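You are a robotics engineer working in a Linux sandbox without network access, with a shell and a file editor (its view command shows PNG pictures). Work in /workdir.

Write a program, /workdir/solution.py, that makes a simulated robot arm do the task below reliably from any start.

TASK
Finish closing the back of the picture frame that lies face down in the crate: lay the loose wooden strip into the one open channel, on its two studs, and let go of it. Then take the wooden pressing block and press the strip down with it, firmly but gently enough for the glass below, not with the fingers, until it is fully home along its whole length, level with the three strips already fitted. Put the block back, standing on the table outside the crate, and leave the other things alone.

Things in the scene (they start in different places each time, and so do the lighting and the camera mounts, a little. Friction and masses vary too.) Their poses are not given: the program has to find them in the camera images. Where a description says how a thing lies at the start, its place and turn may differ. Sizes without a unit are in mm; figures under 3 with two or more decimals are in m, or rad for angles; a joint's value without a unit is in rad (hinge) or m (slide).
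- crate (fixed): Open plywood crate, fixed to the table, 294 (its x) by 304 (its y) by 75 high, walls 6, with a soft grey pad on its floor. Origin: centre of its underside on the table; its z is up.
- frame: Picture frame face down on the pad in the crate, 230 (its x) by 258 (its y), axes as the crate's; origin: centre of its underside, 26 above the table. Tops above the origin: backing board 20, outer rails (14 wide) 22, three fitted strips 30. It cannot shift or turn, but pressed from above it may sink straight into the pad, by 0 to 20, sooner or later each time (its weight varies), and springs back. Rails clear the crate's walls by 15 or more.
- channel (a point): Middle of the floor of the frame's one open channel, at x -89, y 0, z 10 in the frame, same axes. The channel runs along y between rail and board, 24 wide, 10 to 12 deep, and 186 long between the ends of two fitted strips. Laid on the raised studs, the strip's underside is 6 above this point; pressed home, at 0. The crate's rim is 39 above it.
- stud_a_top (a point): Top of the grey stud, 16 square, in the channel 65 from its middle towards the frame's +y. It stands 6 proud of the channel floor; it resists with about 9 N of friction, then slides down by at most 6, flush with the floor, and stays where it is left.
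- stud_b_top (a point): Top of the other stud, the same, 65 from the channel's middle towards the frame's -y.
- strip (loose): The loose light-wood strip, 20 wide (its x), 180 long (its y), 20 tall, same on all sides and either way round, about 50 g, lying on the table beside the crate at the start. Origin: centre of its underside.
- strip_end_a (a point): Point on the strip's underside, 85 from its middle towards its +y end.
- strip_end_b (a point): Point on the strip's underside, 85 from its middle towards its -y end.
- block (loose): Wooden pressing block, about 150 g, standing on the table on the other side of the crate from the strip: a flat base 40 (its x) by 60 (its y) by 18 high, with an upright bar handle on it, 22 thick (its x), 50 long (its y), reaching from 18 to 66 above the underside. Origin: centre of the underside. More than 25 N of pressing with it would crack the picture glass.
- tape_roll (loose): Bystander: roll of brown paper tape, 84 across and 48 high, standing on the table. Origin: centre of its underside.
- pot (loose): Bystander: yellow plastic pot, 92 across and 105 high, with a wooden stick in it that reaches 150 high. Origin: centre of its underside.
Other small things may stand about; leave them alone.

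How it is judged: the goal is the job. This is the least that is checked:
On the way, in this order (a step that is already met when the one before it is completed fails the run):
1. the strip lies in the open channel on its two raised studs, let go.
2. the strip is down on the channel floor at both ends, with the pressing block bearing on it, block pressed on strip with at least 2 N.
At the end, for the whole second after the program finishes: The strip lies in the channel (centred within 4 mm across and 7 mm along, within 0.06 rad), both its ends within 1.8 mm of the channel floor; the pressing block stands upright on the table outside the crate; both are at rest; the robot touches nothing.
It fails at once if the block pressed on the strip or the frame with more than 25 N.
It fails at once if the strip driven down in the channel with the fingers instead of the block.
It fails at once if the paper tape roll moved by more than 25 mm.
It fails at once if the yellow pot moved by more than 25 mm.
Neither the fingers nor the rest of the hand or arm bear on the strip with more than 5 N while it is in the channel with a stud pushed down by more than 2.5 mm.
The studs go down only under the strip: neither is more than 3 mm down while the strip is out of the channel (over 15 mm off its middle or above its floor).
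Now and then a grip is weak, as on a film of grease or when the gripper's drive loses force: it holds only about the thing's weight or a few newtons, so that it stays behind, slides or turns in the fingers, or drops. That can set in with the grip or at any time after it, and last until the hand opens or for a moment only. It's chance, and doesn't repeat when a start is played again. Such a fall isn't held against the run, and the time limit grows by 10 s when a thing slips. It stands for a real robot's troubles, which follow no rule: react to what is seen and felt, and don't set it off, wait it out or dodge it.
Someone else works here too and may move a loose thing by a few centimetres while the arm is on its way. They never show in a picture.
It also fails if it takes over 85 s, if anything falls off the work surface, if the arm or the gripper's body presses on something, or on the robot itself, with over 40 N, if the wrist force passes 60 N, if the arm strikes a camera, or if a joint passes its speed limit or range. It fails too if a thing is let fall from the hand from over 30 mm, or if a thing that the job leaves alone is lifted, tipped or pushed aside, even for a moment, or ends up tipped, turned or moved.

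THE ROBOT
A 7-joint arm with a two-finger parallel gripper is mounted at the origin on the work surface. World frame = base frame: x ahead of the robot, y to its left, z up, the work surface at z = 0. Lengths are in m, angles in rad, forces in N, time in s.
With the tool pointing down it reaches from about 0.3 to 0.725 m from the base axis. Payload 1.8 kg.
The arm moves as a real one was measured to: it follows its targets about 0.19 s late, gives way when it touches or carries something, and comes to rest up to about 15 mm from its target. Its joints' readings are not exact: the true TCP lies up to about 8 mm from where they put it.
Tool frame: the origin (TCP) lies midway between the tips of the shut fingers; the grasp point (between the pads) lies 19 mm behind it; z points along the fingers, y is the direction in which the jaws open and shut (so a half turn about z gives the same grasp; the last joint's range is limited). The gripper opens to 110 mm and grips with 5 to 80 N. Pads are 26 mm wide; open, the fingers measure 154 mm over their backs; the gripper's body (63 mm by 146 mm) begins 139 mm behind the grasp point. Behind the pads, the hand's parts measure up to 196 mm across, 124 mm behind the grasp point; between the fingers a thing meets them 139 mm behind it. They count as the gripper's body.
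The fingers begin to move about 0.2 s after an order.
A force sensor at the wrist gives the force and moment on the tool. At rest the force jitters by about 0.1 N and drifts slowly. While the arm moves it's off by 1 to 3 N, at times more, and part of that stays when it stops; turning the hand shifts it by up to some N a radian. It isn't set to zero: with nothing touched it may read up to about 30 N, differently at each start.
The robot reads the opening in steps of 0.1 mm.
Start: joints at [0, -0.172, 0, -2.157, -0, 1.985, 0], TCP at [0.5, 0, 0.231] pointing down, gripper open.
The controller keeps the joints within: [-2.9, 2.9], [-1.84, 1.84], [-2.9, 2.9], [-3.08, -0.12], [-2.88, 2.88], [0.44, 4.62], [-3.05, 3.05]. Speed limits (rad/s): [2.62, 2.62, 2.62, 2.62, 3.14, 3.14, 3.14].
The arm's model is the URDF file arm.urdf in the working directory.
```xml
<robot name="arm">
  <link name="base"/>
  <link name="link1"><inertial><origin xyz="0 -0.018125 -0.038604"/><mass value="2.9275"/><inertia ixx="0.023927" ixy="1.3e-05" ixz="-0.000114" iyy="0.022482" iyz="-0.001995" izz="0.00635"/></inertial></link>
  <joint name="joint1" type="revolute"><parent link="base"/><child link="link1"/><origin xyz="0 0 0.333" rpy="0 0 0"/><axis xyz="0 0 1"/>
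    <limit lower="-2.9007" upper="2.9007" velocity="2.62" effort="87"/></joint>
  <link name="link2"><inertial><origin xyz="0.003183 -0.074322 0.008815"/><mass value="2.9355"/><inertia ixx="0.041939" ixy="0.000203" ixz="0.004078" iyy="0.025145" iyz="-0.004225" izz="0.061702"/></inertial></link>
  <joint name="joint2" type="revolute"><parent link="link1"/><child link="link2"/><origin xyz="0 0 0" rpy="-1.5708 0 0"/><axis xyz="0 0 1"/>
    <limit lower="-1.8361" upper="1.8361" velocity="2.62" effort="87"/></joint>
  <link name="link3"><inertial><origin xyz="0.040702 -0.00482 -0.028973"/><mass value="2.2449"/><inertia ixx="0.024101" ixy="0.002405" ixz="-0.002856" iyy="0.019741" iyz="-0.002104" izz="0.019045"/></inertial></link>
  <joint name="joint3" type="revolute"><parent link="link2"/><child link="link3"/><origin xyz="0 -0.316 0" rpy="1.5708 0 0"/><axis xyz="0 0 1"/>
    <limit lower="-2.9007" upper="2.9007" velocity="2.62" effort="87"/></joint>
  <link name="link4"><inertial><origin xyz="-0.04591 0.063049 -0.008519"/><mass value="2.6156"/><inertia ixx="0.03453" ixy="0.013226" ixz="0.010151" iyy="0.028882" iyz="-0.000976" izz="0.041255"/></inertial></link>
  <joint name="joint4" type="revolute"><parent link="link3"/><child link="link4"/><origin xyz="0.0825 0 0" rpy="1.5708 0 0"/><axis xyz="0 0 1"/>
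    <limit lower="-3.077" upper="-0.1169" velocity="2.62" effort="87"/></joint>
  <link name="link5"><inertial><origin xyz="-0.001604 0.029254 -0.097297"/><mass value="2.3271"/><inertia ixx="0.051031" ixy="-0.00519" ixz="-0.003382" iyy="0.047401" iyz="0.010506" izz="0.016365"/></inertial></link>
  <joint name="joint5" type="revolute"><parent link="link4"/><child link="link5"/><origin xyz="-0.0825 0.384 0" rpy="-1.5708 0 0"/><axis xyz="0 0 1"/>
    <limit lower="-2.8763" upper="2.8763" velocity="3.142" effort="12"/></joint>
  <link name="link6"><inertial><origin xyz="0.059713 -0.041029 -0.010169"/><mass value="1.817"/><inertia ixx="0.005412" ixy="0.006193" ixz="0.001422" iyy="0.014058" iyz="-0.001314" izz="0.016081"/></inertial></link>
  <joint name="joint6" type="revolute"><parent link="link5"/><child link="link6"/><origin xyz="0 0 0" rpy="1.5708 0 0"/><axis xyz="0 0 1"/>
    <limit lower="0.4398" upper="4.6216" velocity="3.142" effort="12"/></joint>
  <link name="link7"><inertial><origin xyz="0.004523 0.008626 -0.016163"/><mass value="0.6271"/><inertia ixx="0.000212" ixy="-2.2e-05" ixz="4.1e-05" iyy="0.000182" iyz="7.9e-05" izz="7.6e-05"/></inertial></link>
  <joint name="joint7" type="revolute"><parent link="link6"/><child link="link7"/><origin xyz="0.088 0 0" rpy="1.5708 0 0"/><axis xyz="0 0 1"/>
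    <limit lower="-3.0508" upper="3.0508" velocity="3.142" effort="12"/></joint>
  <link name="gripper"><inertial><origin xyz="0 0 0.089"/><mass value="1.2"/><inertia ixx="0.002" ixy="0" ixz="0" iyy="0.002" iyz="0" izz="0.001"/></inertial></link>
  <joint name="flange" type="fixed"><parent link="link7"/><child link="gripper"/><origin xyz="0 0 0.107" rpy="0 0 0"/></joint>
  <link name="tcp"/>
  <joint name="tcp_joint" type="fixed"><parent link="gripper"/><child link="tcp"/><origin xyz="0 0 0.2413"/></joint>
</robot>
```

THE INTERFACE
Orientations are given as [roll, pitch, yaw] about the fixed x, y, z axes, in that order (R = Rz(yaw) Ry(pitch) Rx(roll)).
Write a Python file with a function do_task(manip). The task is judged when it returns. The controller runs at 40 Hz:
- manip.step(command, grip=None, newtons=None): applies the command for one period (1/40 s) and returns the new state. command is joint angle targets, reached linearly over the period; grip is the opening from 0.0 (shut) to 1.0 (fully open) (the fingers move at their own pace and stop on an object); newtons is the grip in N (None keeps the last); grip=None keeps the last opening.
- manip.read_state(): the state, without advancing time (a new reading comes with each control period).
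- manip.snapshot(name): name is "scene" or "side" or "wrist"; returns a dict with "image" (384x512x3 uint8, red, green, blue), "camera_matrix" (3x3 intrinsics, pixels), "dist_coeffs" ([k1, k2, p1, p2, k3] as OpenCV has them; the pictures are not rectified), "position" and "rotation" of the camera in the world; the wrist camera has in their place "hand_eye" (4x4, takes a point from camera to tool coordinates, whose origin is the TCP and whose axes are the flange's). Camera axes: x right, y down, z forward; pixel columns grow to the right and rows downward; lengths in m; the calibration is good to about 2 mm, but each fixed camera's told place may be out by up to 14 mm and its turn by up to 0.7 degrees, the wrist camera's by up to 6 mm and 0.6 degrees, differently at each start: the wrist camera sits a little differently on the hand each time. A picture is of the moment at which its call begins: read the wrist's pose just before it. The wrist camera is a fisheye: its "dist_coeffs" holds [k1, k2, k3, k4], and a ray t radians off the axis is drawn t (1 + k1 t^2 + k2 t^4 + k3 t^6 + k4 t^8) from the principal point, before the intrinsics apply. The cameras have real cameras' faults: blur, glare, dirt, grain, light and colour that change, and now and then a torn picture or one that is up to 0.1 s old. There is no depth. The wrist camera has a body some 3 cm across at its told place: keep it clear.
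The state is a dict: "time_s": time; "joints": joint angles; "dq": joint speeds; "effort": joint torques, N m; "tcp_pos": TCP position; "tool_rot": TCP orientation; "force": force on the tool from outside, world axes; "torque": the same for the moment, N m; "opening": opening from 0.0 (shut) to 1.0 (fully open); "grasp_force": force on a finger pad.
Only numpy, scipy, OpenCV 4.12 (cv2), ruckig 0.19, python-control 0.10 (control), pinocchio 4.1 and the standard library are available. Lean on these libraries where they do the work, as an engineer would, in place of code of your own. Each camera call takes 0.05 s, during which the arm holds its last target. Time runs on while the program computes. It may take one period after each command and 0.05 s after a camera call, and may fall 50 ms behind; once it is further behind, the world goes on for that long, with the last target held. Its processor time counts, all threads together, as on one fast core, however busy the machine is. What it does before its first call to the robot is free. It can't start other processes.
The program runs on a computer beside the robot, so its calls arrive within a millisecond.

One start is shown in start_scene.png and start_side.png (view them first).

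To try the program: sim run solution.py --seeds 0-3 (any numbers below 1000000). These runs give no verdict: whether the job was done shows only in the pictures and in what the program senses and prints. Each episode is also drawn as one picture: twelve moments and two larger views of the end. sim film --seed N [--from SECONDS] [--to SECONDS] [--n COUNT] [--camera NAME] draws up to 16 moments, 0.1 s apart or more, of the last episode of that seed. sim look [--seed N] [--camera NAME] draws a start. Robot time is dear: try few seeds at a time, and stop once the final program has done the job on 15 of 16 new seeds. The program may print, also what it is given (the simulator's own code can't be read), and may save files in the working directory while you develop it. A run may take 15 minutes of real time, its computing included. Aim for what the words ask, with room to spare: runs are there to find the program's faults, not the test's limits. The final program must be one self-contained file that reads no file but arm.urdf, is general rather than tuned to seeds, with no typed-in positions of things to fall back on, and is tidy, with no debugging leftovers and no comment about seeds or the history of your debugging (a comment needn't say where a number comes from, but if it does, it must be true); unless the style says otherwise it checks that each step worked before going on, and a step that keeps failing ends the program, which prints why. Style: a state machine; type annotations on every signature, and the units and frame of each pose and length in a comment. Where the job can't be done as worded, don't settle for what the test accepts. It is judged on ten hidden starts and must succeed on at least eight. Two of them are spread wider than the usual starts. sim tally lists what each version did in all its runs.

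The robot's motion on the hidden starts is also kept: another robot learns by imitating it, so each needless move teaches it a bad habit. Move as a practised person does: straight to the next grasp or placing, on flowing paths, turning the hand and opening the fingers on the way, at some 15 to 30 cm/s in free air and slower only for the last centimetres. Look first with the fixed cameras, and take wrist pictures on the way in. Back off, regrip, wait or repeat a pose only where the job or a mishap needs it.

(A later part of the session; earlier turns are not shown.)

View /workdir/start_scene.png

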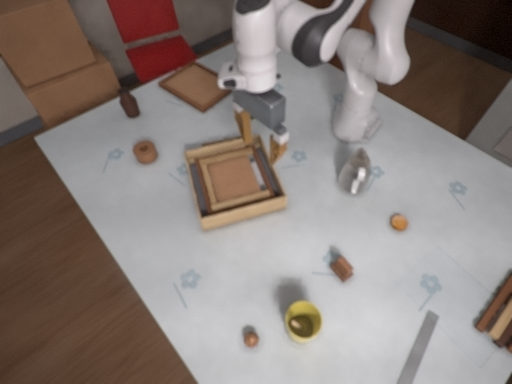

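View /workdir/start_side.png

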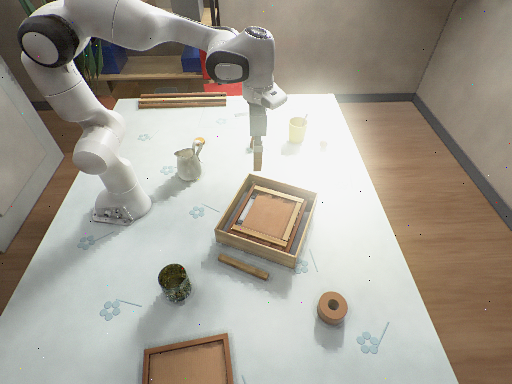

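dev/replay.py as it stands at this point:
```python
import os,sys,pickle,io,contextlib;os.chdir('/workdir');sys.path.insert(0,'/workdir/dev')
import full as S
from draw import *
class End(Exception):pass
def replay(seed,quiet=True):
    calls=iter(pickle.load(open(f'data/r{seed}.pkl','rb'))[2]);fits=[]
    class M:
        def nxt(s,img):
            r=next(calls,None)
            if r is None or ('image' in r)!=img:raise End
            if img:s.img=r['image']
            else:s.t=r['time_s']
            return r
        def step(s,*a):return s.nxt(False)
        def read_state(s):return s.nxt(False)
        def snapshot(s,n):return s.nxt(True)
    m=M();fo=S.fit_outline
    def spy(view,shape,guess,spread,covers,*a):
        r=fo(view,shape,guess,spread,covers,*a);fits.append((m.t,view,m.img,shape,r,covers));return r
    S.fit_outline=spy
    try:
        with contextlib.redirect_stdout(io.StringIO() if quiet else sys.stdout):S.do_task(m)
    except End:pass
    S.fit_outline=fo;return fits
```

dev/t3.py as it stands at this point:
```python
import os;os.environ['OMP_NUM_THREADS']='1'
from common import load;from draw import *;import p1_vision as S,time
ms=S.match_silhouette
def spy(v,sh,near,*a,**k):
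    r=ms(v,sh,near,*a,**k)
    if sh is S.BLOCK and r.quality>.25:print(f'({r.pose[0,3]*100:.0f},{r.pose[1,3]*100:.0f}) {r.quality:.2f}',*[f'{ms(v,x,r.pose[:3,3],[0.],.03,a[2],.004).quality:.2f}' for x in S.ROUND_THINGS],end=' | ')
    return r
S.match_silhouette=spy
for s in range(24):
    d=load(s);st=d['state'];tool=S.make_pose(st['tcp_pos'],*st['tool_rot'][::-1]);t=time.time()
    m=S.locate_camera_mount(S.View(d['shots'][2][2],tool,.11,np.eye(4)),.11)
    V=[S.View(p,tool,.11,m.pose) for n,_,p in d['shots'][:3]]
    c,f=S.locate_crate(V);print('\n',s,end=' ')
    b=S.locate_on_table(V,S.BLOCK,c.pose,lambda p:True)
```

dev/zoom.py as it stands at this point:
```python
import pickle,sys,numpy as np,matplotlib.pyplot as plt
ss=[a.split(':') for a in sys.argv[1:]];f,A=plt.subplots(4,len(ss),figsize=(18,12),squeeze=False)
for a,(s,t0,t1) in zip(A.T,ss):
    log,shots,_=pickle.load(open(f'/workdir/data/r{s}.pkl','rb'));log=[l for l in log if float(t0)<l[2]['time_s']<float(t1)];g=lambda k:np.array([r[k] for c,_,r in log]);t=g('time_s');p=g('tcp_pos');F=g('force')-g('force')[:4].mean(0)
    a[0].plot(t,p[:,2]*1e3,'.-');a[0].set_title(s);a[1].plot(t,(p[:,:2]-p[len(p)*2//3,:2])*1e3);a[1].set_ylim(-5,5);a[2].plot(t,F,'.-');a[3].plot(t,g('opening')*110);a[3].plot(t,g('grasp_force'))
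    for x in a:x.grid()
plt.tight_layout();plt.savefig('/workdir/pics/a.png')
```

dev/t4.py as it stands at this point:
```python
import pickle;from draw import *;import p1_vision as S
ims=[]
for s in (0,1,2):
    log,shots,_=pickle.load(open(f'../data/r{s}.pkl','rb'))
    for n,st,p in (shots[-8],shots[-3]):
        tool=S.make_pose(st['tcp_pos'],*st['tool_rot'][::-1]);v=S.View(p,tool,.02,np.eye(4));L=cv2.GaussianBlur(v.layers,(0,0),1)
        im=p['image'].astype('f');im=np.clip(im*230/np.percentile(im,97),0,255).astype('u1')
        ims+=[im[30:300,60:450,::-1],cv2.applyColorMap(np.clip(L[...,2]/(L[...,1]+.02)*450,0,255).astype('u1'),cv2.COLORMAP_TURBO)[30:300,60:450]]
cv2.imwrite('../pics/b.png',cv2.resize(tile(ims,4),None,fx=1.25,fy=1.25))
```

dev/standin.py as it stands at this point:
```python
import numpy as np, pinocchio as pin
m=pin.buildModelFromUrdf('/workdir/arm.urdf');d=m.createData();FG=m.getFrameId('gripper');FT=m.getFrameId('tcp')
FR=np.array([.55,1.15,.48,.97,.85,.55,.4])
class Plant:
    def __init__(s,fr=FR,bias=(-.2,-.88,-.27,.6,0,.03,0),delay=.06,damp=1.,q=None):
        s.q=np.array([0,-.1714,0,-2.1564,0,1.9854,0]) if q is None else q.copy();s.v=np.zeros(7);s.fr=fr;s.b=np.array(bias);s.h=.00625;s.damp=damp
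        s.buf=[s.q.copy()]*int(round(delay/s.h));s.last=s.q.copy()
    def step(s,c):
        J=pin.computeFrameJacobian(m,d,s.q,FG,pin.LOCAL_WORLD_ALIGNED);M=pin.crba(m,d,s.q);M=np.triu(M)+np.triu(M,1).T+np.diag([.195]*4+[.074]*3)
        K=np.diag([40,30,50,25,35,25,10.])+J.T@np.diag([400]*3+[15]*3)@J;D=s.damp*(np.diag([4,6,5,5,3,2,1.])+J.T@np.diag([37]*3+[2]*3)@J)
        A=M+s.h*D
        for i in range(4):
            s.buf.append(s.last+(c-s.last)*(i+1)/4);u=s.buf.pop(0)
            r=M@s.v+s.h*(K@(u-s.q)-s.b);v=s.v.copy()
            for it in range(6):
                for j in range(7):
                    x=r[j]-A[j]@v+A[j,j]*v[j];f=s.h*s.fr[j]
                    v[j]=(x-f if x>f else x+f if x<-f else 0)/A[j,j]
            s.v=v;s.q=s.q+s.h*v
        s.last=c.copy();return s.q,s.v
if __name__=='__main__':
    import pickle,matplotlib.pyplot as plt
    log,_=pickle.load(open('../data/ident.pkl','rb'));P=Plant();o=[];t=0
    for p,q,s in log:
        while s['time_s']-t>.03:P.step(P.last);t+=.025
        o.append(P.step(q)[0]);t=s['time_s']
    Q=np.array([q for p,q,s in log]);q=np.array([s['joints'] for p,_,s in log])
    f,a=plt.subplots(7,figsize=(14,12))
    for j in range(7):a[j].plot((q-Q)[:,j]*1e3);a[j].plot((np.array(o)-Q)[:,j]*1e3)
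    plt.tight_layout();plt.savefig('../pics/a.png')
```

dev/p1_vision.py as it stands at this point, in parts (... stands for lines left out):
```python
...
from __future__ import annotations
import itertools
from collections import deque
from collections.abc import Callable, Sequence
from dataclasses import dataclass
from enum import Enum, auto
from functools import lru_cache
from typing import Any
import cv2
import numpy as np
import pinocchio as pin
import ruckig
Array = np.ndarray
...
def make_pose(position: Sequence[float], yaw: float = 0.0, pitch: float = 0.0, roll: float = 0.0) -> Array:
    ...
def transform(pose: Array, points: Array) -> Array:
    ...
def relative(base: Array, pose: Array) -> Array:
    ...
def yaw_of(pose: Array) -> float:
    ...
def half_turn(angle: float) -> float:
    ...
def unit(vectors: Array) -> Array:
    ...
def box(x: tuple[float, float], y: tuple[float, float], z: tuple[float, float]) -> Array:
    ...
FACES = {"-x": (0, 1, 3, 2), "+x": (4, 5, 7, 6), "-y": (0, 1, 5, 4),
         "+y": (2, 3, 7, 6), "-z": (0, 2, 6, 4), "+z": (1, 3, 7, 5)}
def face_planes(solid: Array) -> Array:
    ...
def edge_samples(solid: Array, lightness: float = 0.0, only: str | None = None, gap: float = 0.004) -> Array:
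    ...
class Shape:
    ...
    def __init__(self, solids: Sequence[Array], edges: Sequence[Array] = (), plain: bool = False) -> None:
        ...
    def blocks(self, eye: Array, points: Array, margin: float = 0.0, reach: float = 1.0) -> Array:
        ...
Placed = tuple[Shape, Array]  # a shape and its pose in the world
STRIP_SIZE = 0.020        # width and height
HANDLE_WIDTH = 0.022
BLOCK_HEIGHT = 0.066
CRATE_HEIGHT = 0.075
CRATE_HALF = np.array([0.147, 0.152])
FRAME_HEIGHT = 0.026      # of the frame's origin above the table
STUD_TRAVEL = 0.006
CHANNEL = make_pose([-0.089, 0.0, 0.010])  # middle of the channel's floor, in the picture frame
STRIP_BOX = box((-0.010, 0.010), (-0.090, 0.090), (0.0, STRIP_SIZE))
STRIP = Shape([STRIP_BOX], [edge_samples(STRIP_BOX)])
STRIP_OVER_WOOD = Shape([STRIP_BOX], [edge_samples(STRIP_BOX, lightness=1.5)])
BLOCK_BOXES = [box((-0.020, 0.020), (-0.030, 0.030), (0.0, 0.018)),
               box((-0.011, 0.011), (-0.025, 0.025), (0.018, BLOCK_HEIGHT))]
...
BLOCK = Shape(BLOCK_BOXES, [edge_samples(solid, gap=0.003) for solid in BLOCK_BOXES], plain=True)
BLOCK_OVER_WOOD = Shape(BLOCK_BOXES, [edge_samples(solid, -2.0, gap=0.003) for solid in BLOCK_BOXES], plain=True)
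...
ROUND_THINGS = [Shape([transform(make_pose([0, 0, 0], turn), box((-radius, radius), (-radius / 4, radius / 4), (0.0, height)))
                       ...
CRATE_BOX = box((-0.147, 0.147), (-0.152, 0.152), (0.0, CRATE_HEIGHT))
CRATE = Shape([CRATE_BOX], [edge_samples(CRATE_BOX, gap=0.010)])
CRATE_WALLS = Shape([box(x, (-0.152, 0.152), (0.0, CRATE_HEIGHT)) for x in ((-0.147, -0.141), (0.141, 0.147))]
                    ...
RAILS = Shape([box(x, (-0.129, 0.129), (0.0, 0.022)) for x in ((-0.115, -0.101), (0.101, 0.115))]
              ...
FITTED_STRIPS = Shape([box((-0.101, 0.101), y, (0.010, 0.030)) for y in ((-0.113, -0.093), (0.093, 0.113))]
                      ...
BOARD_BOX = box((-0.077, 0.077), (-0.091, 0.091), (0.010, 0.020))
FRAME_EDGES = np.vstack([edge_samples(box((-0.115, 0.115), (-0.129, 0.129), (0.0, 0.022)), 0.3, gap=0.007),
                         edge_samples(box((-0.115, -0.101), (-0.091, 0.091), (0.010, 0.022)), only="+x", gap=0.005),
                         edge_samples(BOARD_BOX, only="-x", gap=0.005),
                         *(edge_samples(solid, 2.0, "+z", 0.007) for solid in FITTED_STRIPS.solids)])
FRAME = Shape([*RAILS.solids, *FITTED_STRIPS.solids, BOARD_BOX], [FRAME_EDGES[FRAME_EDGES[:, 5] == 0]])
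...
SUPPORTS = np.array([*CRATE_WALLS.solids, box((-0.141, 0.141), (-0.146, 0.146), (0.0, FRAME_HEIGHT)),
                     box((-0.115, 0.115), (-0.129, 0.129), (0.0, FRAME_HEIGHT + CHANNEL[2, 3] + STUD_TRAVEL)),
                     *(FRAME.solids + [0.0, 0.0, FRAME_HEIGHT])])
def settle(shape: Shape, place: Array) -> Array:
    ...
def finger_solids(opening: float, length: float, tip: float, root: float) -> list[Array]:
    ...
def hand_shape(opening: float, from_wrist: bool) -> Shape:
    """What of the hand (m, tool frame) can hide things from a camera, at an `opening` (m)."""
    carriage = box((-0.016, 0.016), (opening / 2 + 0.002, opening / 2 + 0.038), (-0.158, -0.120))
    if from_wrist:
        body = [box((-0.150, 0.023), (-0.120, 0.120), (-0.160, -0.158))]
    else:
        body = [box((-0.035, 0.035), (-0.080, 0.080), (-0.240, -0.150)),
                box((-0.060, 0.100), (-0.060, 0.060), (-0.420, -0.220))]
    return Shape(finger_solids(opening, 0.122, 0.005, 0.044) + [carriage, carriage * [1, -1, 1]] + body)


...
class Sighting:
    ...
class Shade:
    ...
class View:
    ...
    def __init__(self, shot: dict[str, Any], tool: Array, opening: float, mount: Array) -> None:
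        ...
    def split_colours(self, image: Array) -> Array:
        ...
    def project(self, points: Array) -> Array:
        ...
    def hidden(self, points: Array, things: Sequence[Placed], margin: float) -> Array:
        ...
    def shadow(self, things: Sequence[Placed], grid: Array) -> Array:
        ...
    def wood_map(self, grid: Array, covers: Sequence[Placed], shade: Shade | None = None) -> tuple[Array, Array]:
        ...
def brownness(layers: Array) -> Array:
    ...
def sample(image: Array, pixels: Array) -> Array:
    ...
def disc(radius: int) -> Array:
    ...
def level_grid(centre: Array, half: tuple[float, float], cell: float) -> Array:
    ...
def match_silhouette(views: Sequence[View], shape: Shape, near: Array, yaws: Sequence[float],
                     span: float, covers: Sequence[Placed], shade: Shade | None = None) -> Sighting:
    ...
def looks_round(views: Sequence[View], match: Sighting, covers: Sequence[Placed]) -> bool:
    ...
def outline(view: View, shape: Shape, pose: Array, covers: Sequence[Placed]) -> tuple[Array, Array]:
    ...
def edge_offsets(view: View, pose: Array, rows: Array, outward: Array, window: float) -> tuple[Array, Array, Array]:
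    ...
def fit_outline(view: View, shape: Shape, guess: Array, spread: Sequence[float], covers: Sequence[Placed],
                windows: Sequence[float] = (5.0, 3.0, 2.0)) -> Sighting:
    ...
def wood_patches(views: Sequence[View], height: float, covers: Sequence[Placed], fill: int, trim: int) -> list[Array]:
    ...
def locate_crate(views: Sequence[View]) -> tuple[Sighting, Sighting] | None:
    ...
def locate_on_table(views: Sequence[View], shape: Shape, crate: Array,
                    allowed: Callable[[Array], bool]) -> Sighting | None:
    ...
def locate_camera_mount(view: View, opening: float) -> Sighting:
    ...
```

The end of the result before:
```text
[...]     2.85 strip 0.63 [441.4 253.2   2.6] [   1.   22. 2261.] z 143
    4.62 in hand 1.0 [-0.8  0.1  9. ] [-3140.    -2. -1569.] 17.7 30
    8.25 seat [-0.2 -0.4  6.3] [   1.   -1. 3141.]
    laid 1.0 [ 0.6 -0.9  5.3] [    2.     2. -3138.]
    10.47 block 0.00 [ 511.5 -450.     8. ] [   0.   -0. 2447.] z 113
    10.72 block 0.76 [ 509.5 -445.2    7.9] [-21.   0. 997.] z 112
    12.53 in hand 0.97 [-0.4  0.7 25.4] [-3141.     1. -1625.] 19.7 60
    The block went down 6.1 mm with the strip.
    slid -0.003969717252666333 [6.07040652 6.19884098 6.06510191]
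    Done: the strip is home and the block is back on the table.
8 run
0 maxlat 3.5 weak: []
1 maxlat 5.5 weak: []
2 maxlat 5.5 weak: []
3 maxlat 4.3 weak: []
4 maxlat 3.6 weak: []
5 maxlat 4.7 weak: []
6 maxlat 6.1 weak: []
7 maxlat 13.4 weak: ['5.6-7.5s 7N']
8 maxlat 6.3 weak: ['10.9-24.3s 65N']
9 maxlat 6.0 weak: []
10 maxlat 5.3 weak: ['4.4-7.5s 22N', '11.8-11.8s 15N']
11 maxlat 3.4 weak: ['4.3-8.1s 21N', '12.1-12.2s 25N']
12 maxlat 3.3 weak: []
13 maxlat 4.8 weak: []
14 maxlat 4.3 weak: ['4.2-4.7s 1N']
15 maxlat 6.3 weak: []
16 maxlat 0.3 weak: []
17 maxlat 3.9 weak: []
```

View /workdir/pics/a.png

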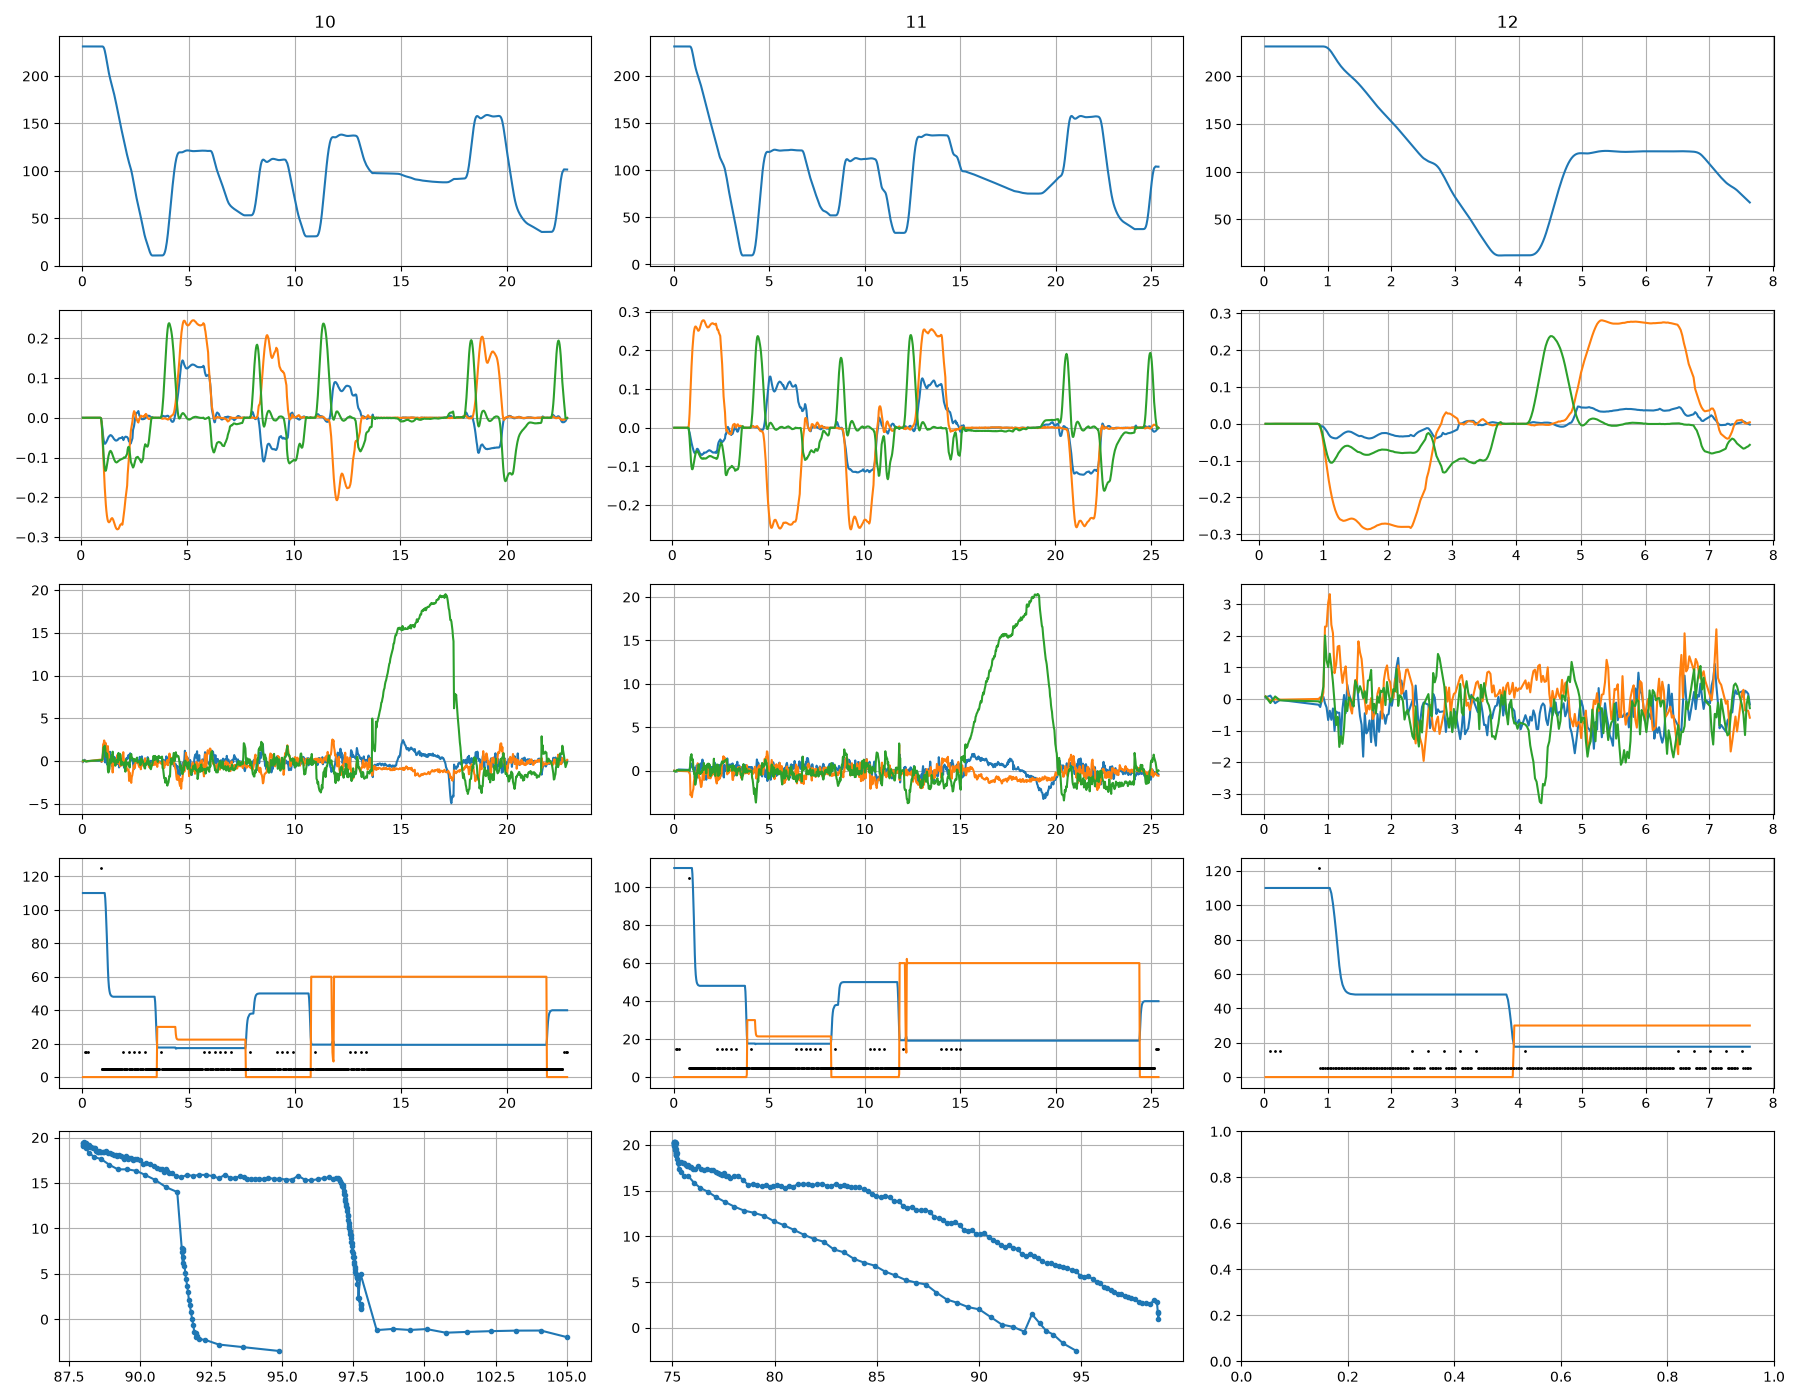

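```bash
cd /workdir/dev; cat > t8.py <<'E'
from replay import *
np.set_printoptions(precision=1,suppress=True,linewidth=200)
lg=S.Job.let_go;wc=S.Job.watch_channel;ims=[]
def let_go(s):
    if s.held is s.strip:print('  joint err',(s.arm.plan[2]-s.arm.state['joints'])*1e3,'trim',s.arm.trim,'eff5',s.arm.state['effort'][4])
    lg(s)
def watch(s,view):
    if s.held is s.strip:
        g=view.tool@s.strip.in_hand;r=S.fit_outline(view,S.STRIP_OVER_WOOD,g,S.SHIFTED,[view.hand],(5,3,2));print(f'    {r.quality:.2f}',S.pin.log6(S.relative(g,r.pose)).vector*1e3)
    return wc(s,view)
S.Job.let_go=let_go;S.Job.watch_channel=watch
for s in (10,11,14,15,17):
    print(s);F=replay(s);b=[f for f in F if f[3] is S.STRIP_OVER_WOOD]
    if s<15:ims+=[overlay(S,v,im,[(sh,r.pose)],(235,135,297,280),4,c) for t,v,im,sh,r,c in b[:6]]
cv2.imwrite('pics/a.png',tile(ims,6))
F=replay(16);print([(round(f[4].quality,2),f[4].pose[:3,3]*1e3) for f in F[:16]])
for s in(16,17):
  log,shots,_=pickle.load(open(f'data/r{s}.pkl','rb'));st=shots[0][1];tool=S.make_pose(st['tcp_pos'],*st['tool_rot'][::-1])
  V=[S.View(p,tool,.11,np.eye(4)) for n,_,p in shots[:3]];print([cv2.minAreaRect(p) for p in S.wood_patches(V,.06,[],3,12)])
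  g=S.level_grid(np.array([.5,0,.06]),(.5,.72),.005)
  if s==16:cv2.imwrite('pics/b.png',np.hstack([v.wood_map(g,[])[0]*255 for v in V]))
E
python3 t8.py
```

View /workdir/pics/a.png

View /workdir/pics/b.png

```text
10
11
14
15
17
[(1.0, array([498.5,   1.2, 232.8])), (1.0, array([498.5,   1.1, 232.9])), (1.0, array([498.5,   1.1, 233. ])), (1.0, array([498.5,   1.1, 233. ])), (0.9, array([ 603. , -134.4,   -5.5])), (0.9, array([ 603.2, -134.5,   -5.8])), (0.42, array([ 600.1, -131.2,   32.7])), (0.51, array([ 610.8, -136.3,  -10.5])), (0.58, array([ 608.5, -134.4,   13. ])), (0.9, array([ 603.2, -134.5,   -5.8])), (0.41, array([ 599.9, -131.8,   32.5])), (0.51, array([ 611. , -136.7,  -11.1])), (0.54, array([ 610.5, -135.6,    9.5])), (1.0, array([500.3,  -0.1, 231.8])), (1.0, array([500.3,  -0.1, 231.8])), (1.0, array([500.4,  -0.1, 231.9]))]
[((0.5973529815673828, -0.1205882728099823), (0.3444005846977234, 0.3007441461086273), 75.9637451171875), ((0.32006755471229553, -0.6329054236412048), (0.2276926189661026, 0.21454067528247833), 9.46230411529541), ((0.07000000029802322, 0.675000011920929), (0.09000003337860107, 0.14000000059604645), 90.0), ((0.6001471281051636, -0.12191185355186462), (0.3553146421909332, 0.3165090084075928), 75.96376037597656), ((0.3186991810798645, -0.6072531342506409), (0.24169543385505676, 0.2778489589691162), 11.633641242980957), ((0.19499999284744263, 0.6650000214576721), (0.11000001430511475, 0.38999998569488525), 90.0)]
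[((0.6840168237686157, -0.07342696189880371), (0.33541542291641235, 0.2821986675262451), 77.0053939819336), ((0.3273323178291321, -0.628326952457428), (0.20973239839076996, 0.2182244062423706), 9.0902681350708), ((0.692219078540802, -0.0720505565404892), (0.3440350294113159, 0.3020612895488739), 77.00537109375), ((0.335293710231781, -0.6125574111938477), (0.2234826236963272, 0.2791525721549988), 15.524115562438965), ((0.17499999701976776, 0.675000011920929), (0.09000003337860107, 0.3499999940395355), 90.0)]
[ WARN:0@8.028] global loadsave.cpp:1063 imwrite_ Unsupported depth image for selected encoder is fallbacked to CV_8U.
```

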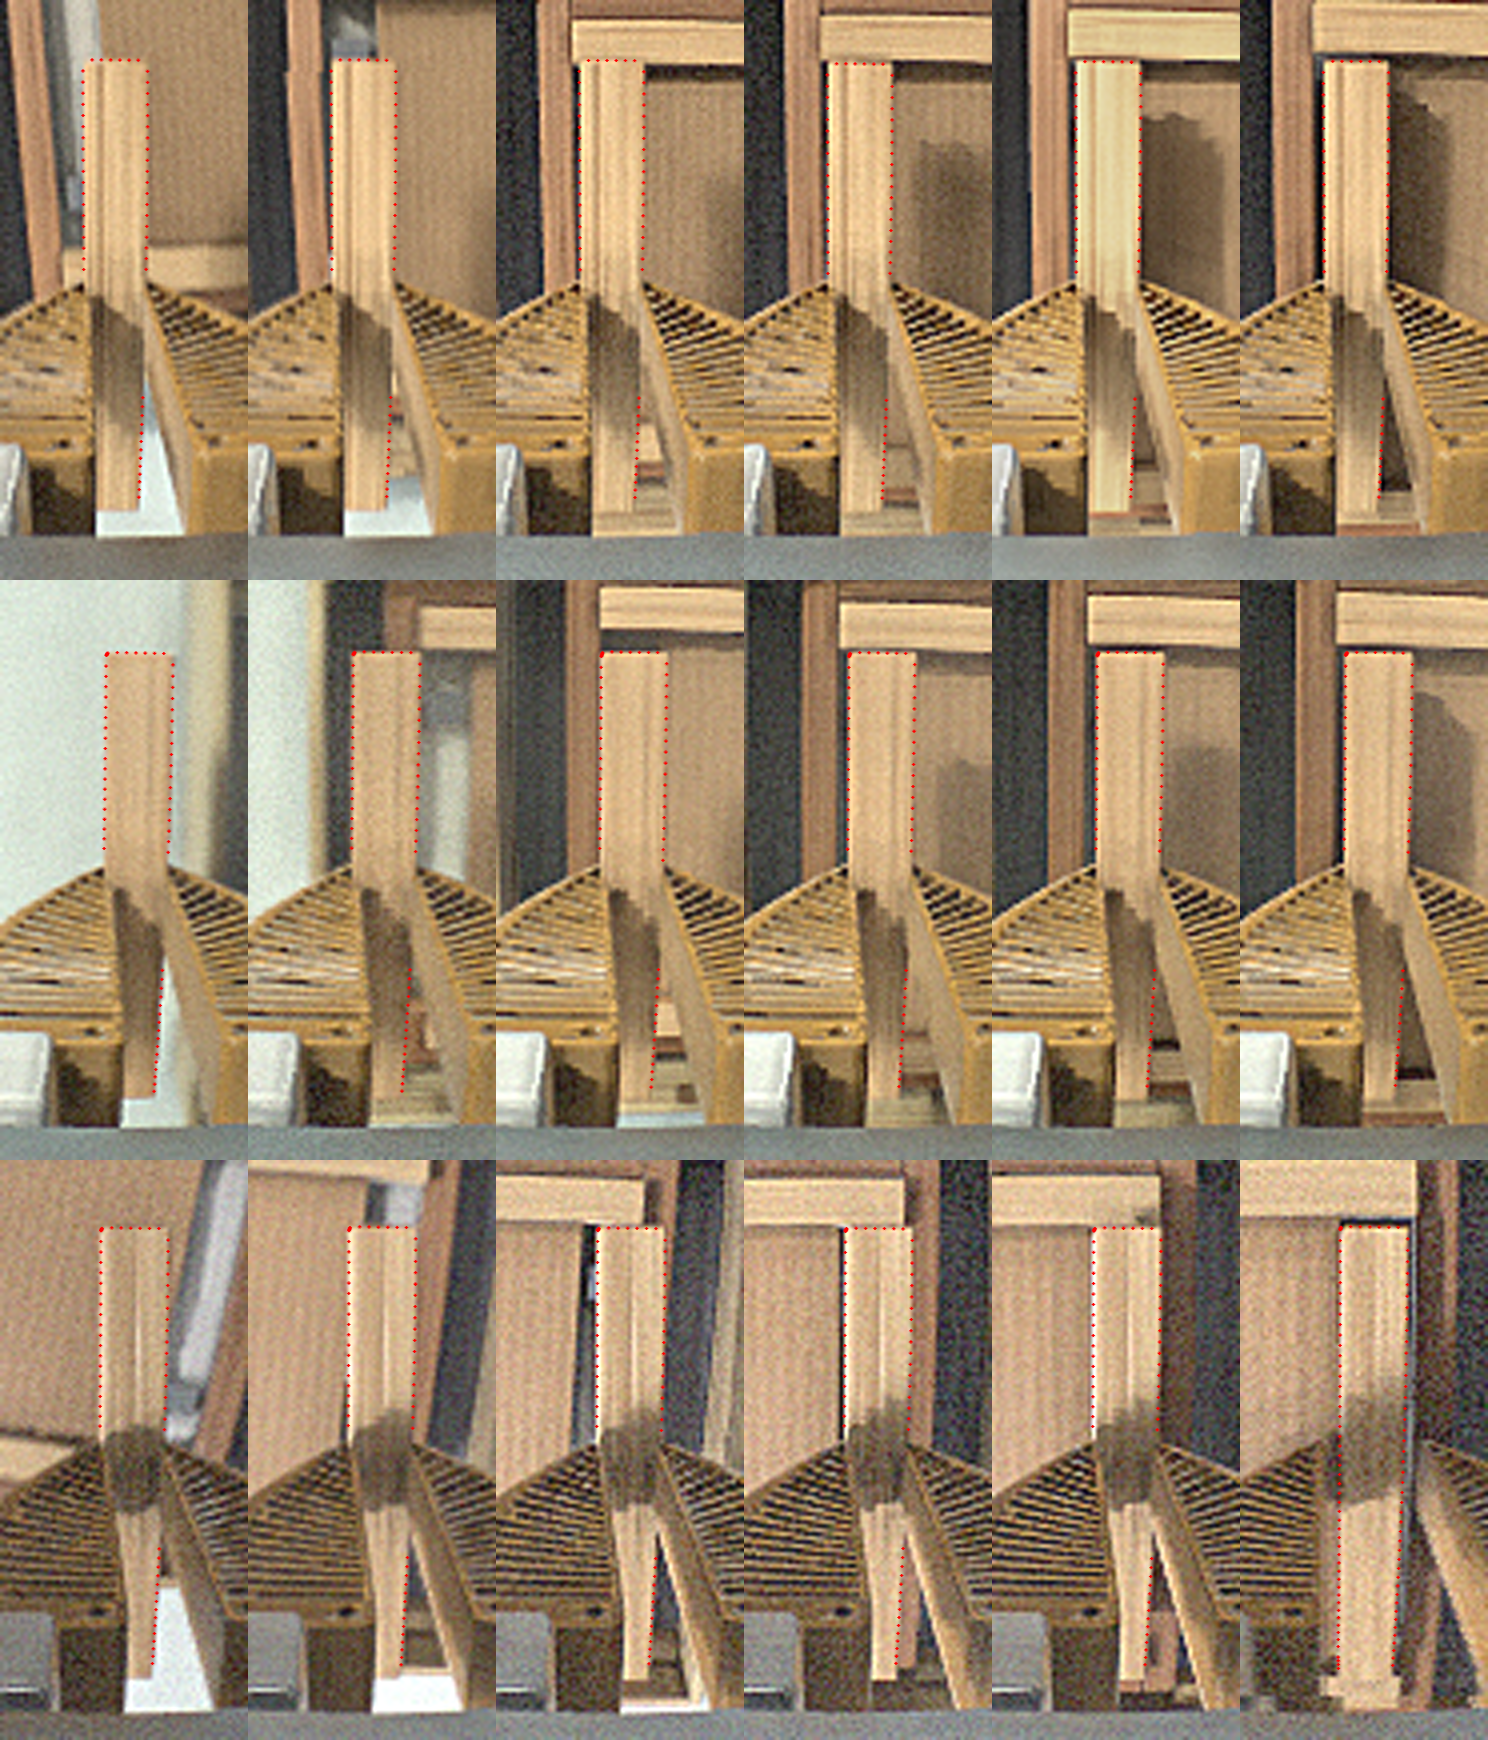

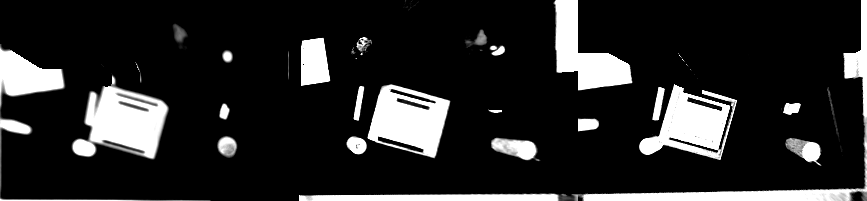

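```bash
cd /workdir/dev; sed -i "s/s.arm.state\['effort'\]\[4\])/s.arm.state['effort'][4],file=sys.stderr)/; s/vector\*1e3)$/vector*1e3,file=sys.stderr)/" t8.py; sed -i 's/^F=replay(16)/sys.exit();F=replay(16)/' t8.py; sed -i 's/(-0.150, 0.023)/(-0.150, 0.018)/' p1_vision.py; python3 - <<'E'
s=open('t8.py').read().replace("S.SHIFTED,[view.hand]","S.SHIFTED,[(P1.hand_shape(.018,True),view.tool)]").replace("lg=S.Job","import p1_vision as P1\nlg=S.Job");open('t8.py','w').write(s)
E
python3 -u t8.py 2>&1; python3 - <<'E'
import pickle,numpy as np,pinocchio as pin
np.set_printoptions(precision=2,suppress=True)
m=pin.buildModelFromUrdf('/workdir/arm.urdf');d=m.createData()
for s in (4,5,9,10,11,14,15,17):
    log=pickle.load(open(f'/workdir/data/r{s}.pkl','rb'))[0];g=lambda k:np.array([r[k] for c,_,r in log]);v=g('dq');a=np.gradient(v,g('time_s'),axis=0)
    tau=g('effort')-np.array([pin.rnea(m,d,*x).copy() for x in zip(g('joints'),v,a)]);fr=g('grasp_force')<40
    hi=np.array([np.median(tau[fr&(v[:,j]>.004)&(v[:,j]<.2),j]) for j in range(7)]);lo=np.array([np.median(tau[fr&(v[:,j]<-.004)&(v[:,j]>-.2),j]) for j in range(7)])
    print(s,(hi-lo)/2,(hi+lo)/2)
E
```

```text
10
    0.94 [ 0.2 -0.7 -0.8 19.   0.3 -0.3]
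    0.87 [ 0.2 -0.7 -0.9 19.6  0.3 -0.7]
    0.78 [ 0.1 -0.5 -0.9 21.5  0.2 -0.8]
    0.90 [ 0.2  0.5 -1.   7.1  0.3 -1.3]
    0.98 [ 0.1 -0.1 -0.1 22.5  0.1 -1.9]
    1.00 [ 0.1  0.7  1.3 75.1  0.2 -2.7]
  joint err [ 0.9 -0.7  0.1 -0.9  8.6  1.  -4.2] trim [ 0.1 -0.6 -0.2  0.5 -0.2 -0.  -0.1] eff5 1.1105633109901216
11
    1.00 [ 0.3  0.  -0.8  1.7  0.5 -0.3]
    0.92 [ 0.4 -0.2 -0.7  3.7  0.3  1.1]
    0.87 [ 0.4  0.1 -1.1 34.8  0.9  0.5]
    0.88 [ 0.4  0.3 -1.1 21.2  0.7  1.7]
    0.94 [ 0.4  0.1 -0.6 24.1  0.4  2. ]
    0.98 [ 0.3  0.1 -0.1 11.7 -0.1  1.7]
  joint err [ 1.8  0.7 -1.7 -0.7 -0.3  1.5  1.2] trim [ 0.1 -0.5  0.2  0.4 -0.2 -0.   0. ] eff5 0.3114032033071834
14
    1.00 [ 0.5  0.8 -0.2 -2.2 -0.1  2.9]
    0.97 [ 0.4  0.6 -0.5  9.  -0.   3.7]
    1.00 [ 0.3  1.   0.6  6.1 -0.5  2.4]
    0.97 [ 0.5  1.2 -0.4 17.2  0.7  0.6]
    1.00 [ 0.3  1.   0.4 11.1 -0.5  2.1]
  joint err [ 1.8 -0.3 -2.9 -0.6 -8.4  1.2  2.5] trim [-0.1 -0.8 -0.2  0.6  0.1  0.1  0.1] eff5 -0.3007030213604823
15
    1.00 [ 0.1 -0.1 -0.3  5.6  0.1 -1.2]
    1.00 [ 0.2  0.4  0.1 25.5  0.3 -0.7]
    1.00 [ 0.2  0.5 -0.7 43.1  0.4  0.1]
    1.00 [ 0.2  0.6 -0.6 40.8  0.3  0. ]
    1.00 [ 0.2  0.4 -0.7 42.2  0.4  0.2]
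  joint err [ 0.6 -0.1 -0.1 -0.3  0.6  0.8  0.5] trim [ 0.2 -0.6  0.4  0.5  0.5  0.   0.1] eff5 1.1820222609549573
17
    0.91 [ 0.1 -0.1 -0.7  0.5  0.6 -1.8]
    0.71 [ 0.4 -4.7  0.4 53.2  0.8 -1.2]
    0.84 [ 0.3  0.1 -1.1  8.3  0.7  0. ]
    1.00 [ 0.2  0.1 -0.8 13.2  0.9 -0.2]
    1.00 [ 0.2  0.1 -0.4  7.   0.3  1.1]
    1.00 [ 0.1 -0.4 -0.6  6.6  0.2  0.1]
  joint err [ 1.2 -0.3 -0.8 -0.2  0.9  0.8 -0.8] trim [ 0.1 -0.6  0.2  0.4  0.4  0.   0. ] eff5 0.8777840690764525
4 [0.85 1.02 0.28 0.94 1.23 0.6  0.41] [-0.04 -0.89 -0.15  0.59 -0.07 -0.08 -0.01]
5 [0.95 1.13 0.33 0.92 1.14 0.63 0.42] [ 0.03 -0.73  0.07  0.47  0.03 -0.1  -0.  ]
9 [0.86 1.05 0.49 0.91 1.17 0.68 0.42] [-0.01 -0.95 -0.12  0.65  0.09  0.01  0.01]
10 [0.76 1.07 0.36 0.96 1.1  0.61 0.42] [-0.15 -0.88 -0.21  0.56 -0.08 -0.06  0.01]
11 [0.83 1.15 0.45 0.95 1.12 0.62 0.39] [ 0.04 -0.8  -0.03  0.54  0.02 -0.1   0.  ]
14 [0.79 1.19 0.45 0.92 1.19 0.63 0.41] [ 0.17 -0.93 -0.04  0.64  0.13  0.02 -0.01]
15 [0.77 1.02 0.4  0.94 1.11 0.6  0.4 ] [ 0.07 -0.85  0.04  0.56  0.02 -0.07  0.01]
17 [0.81 1.12 0.42 0.94 1.14 0.64 0.39] [-0.06 -0.82 -0.03  0.54  0.   -0.08  0.01]
```

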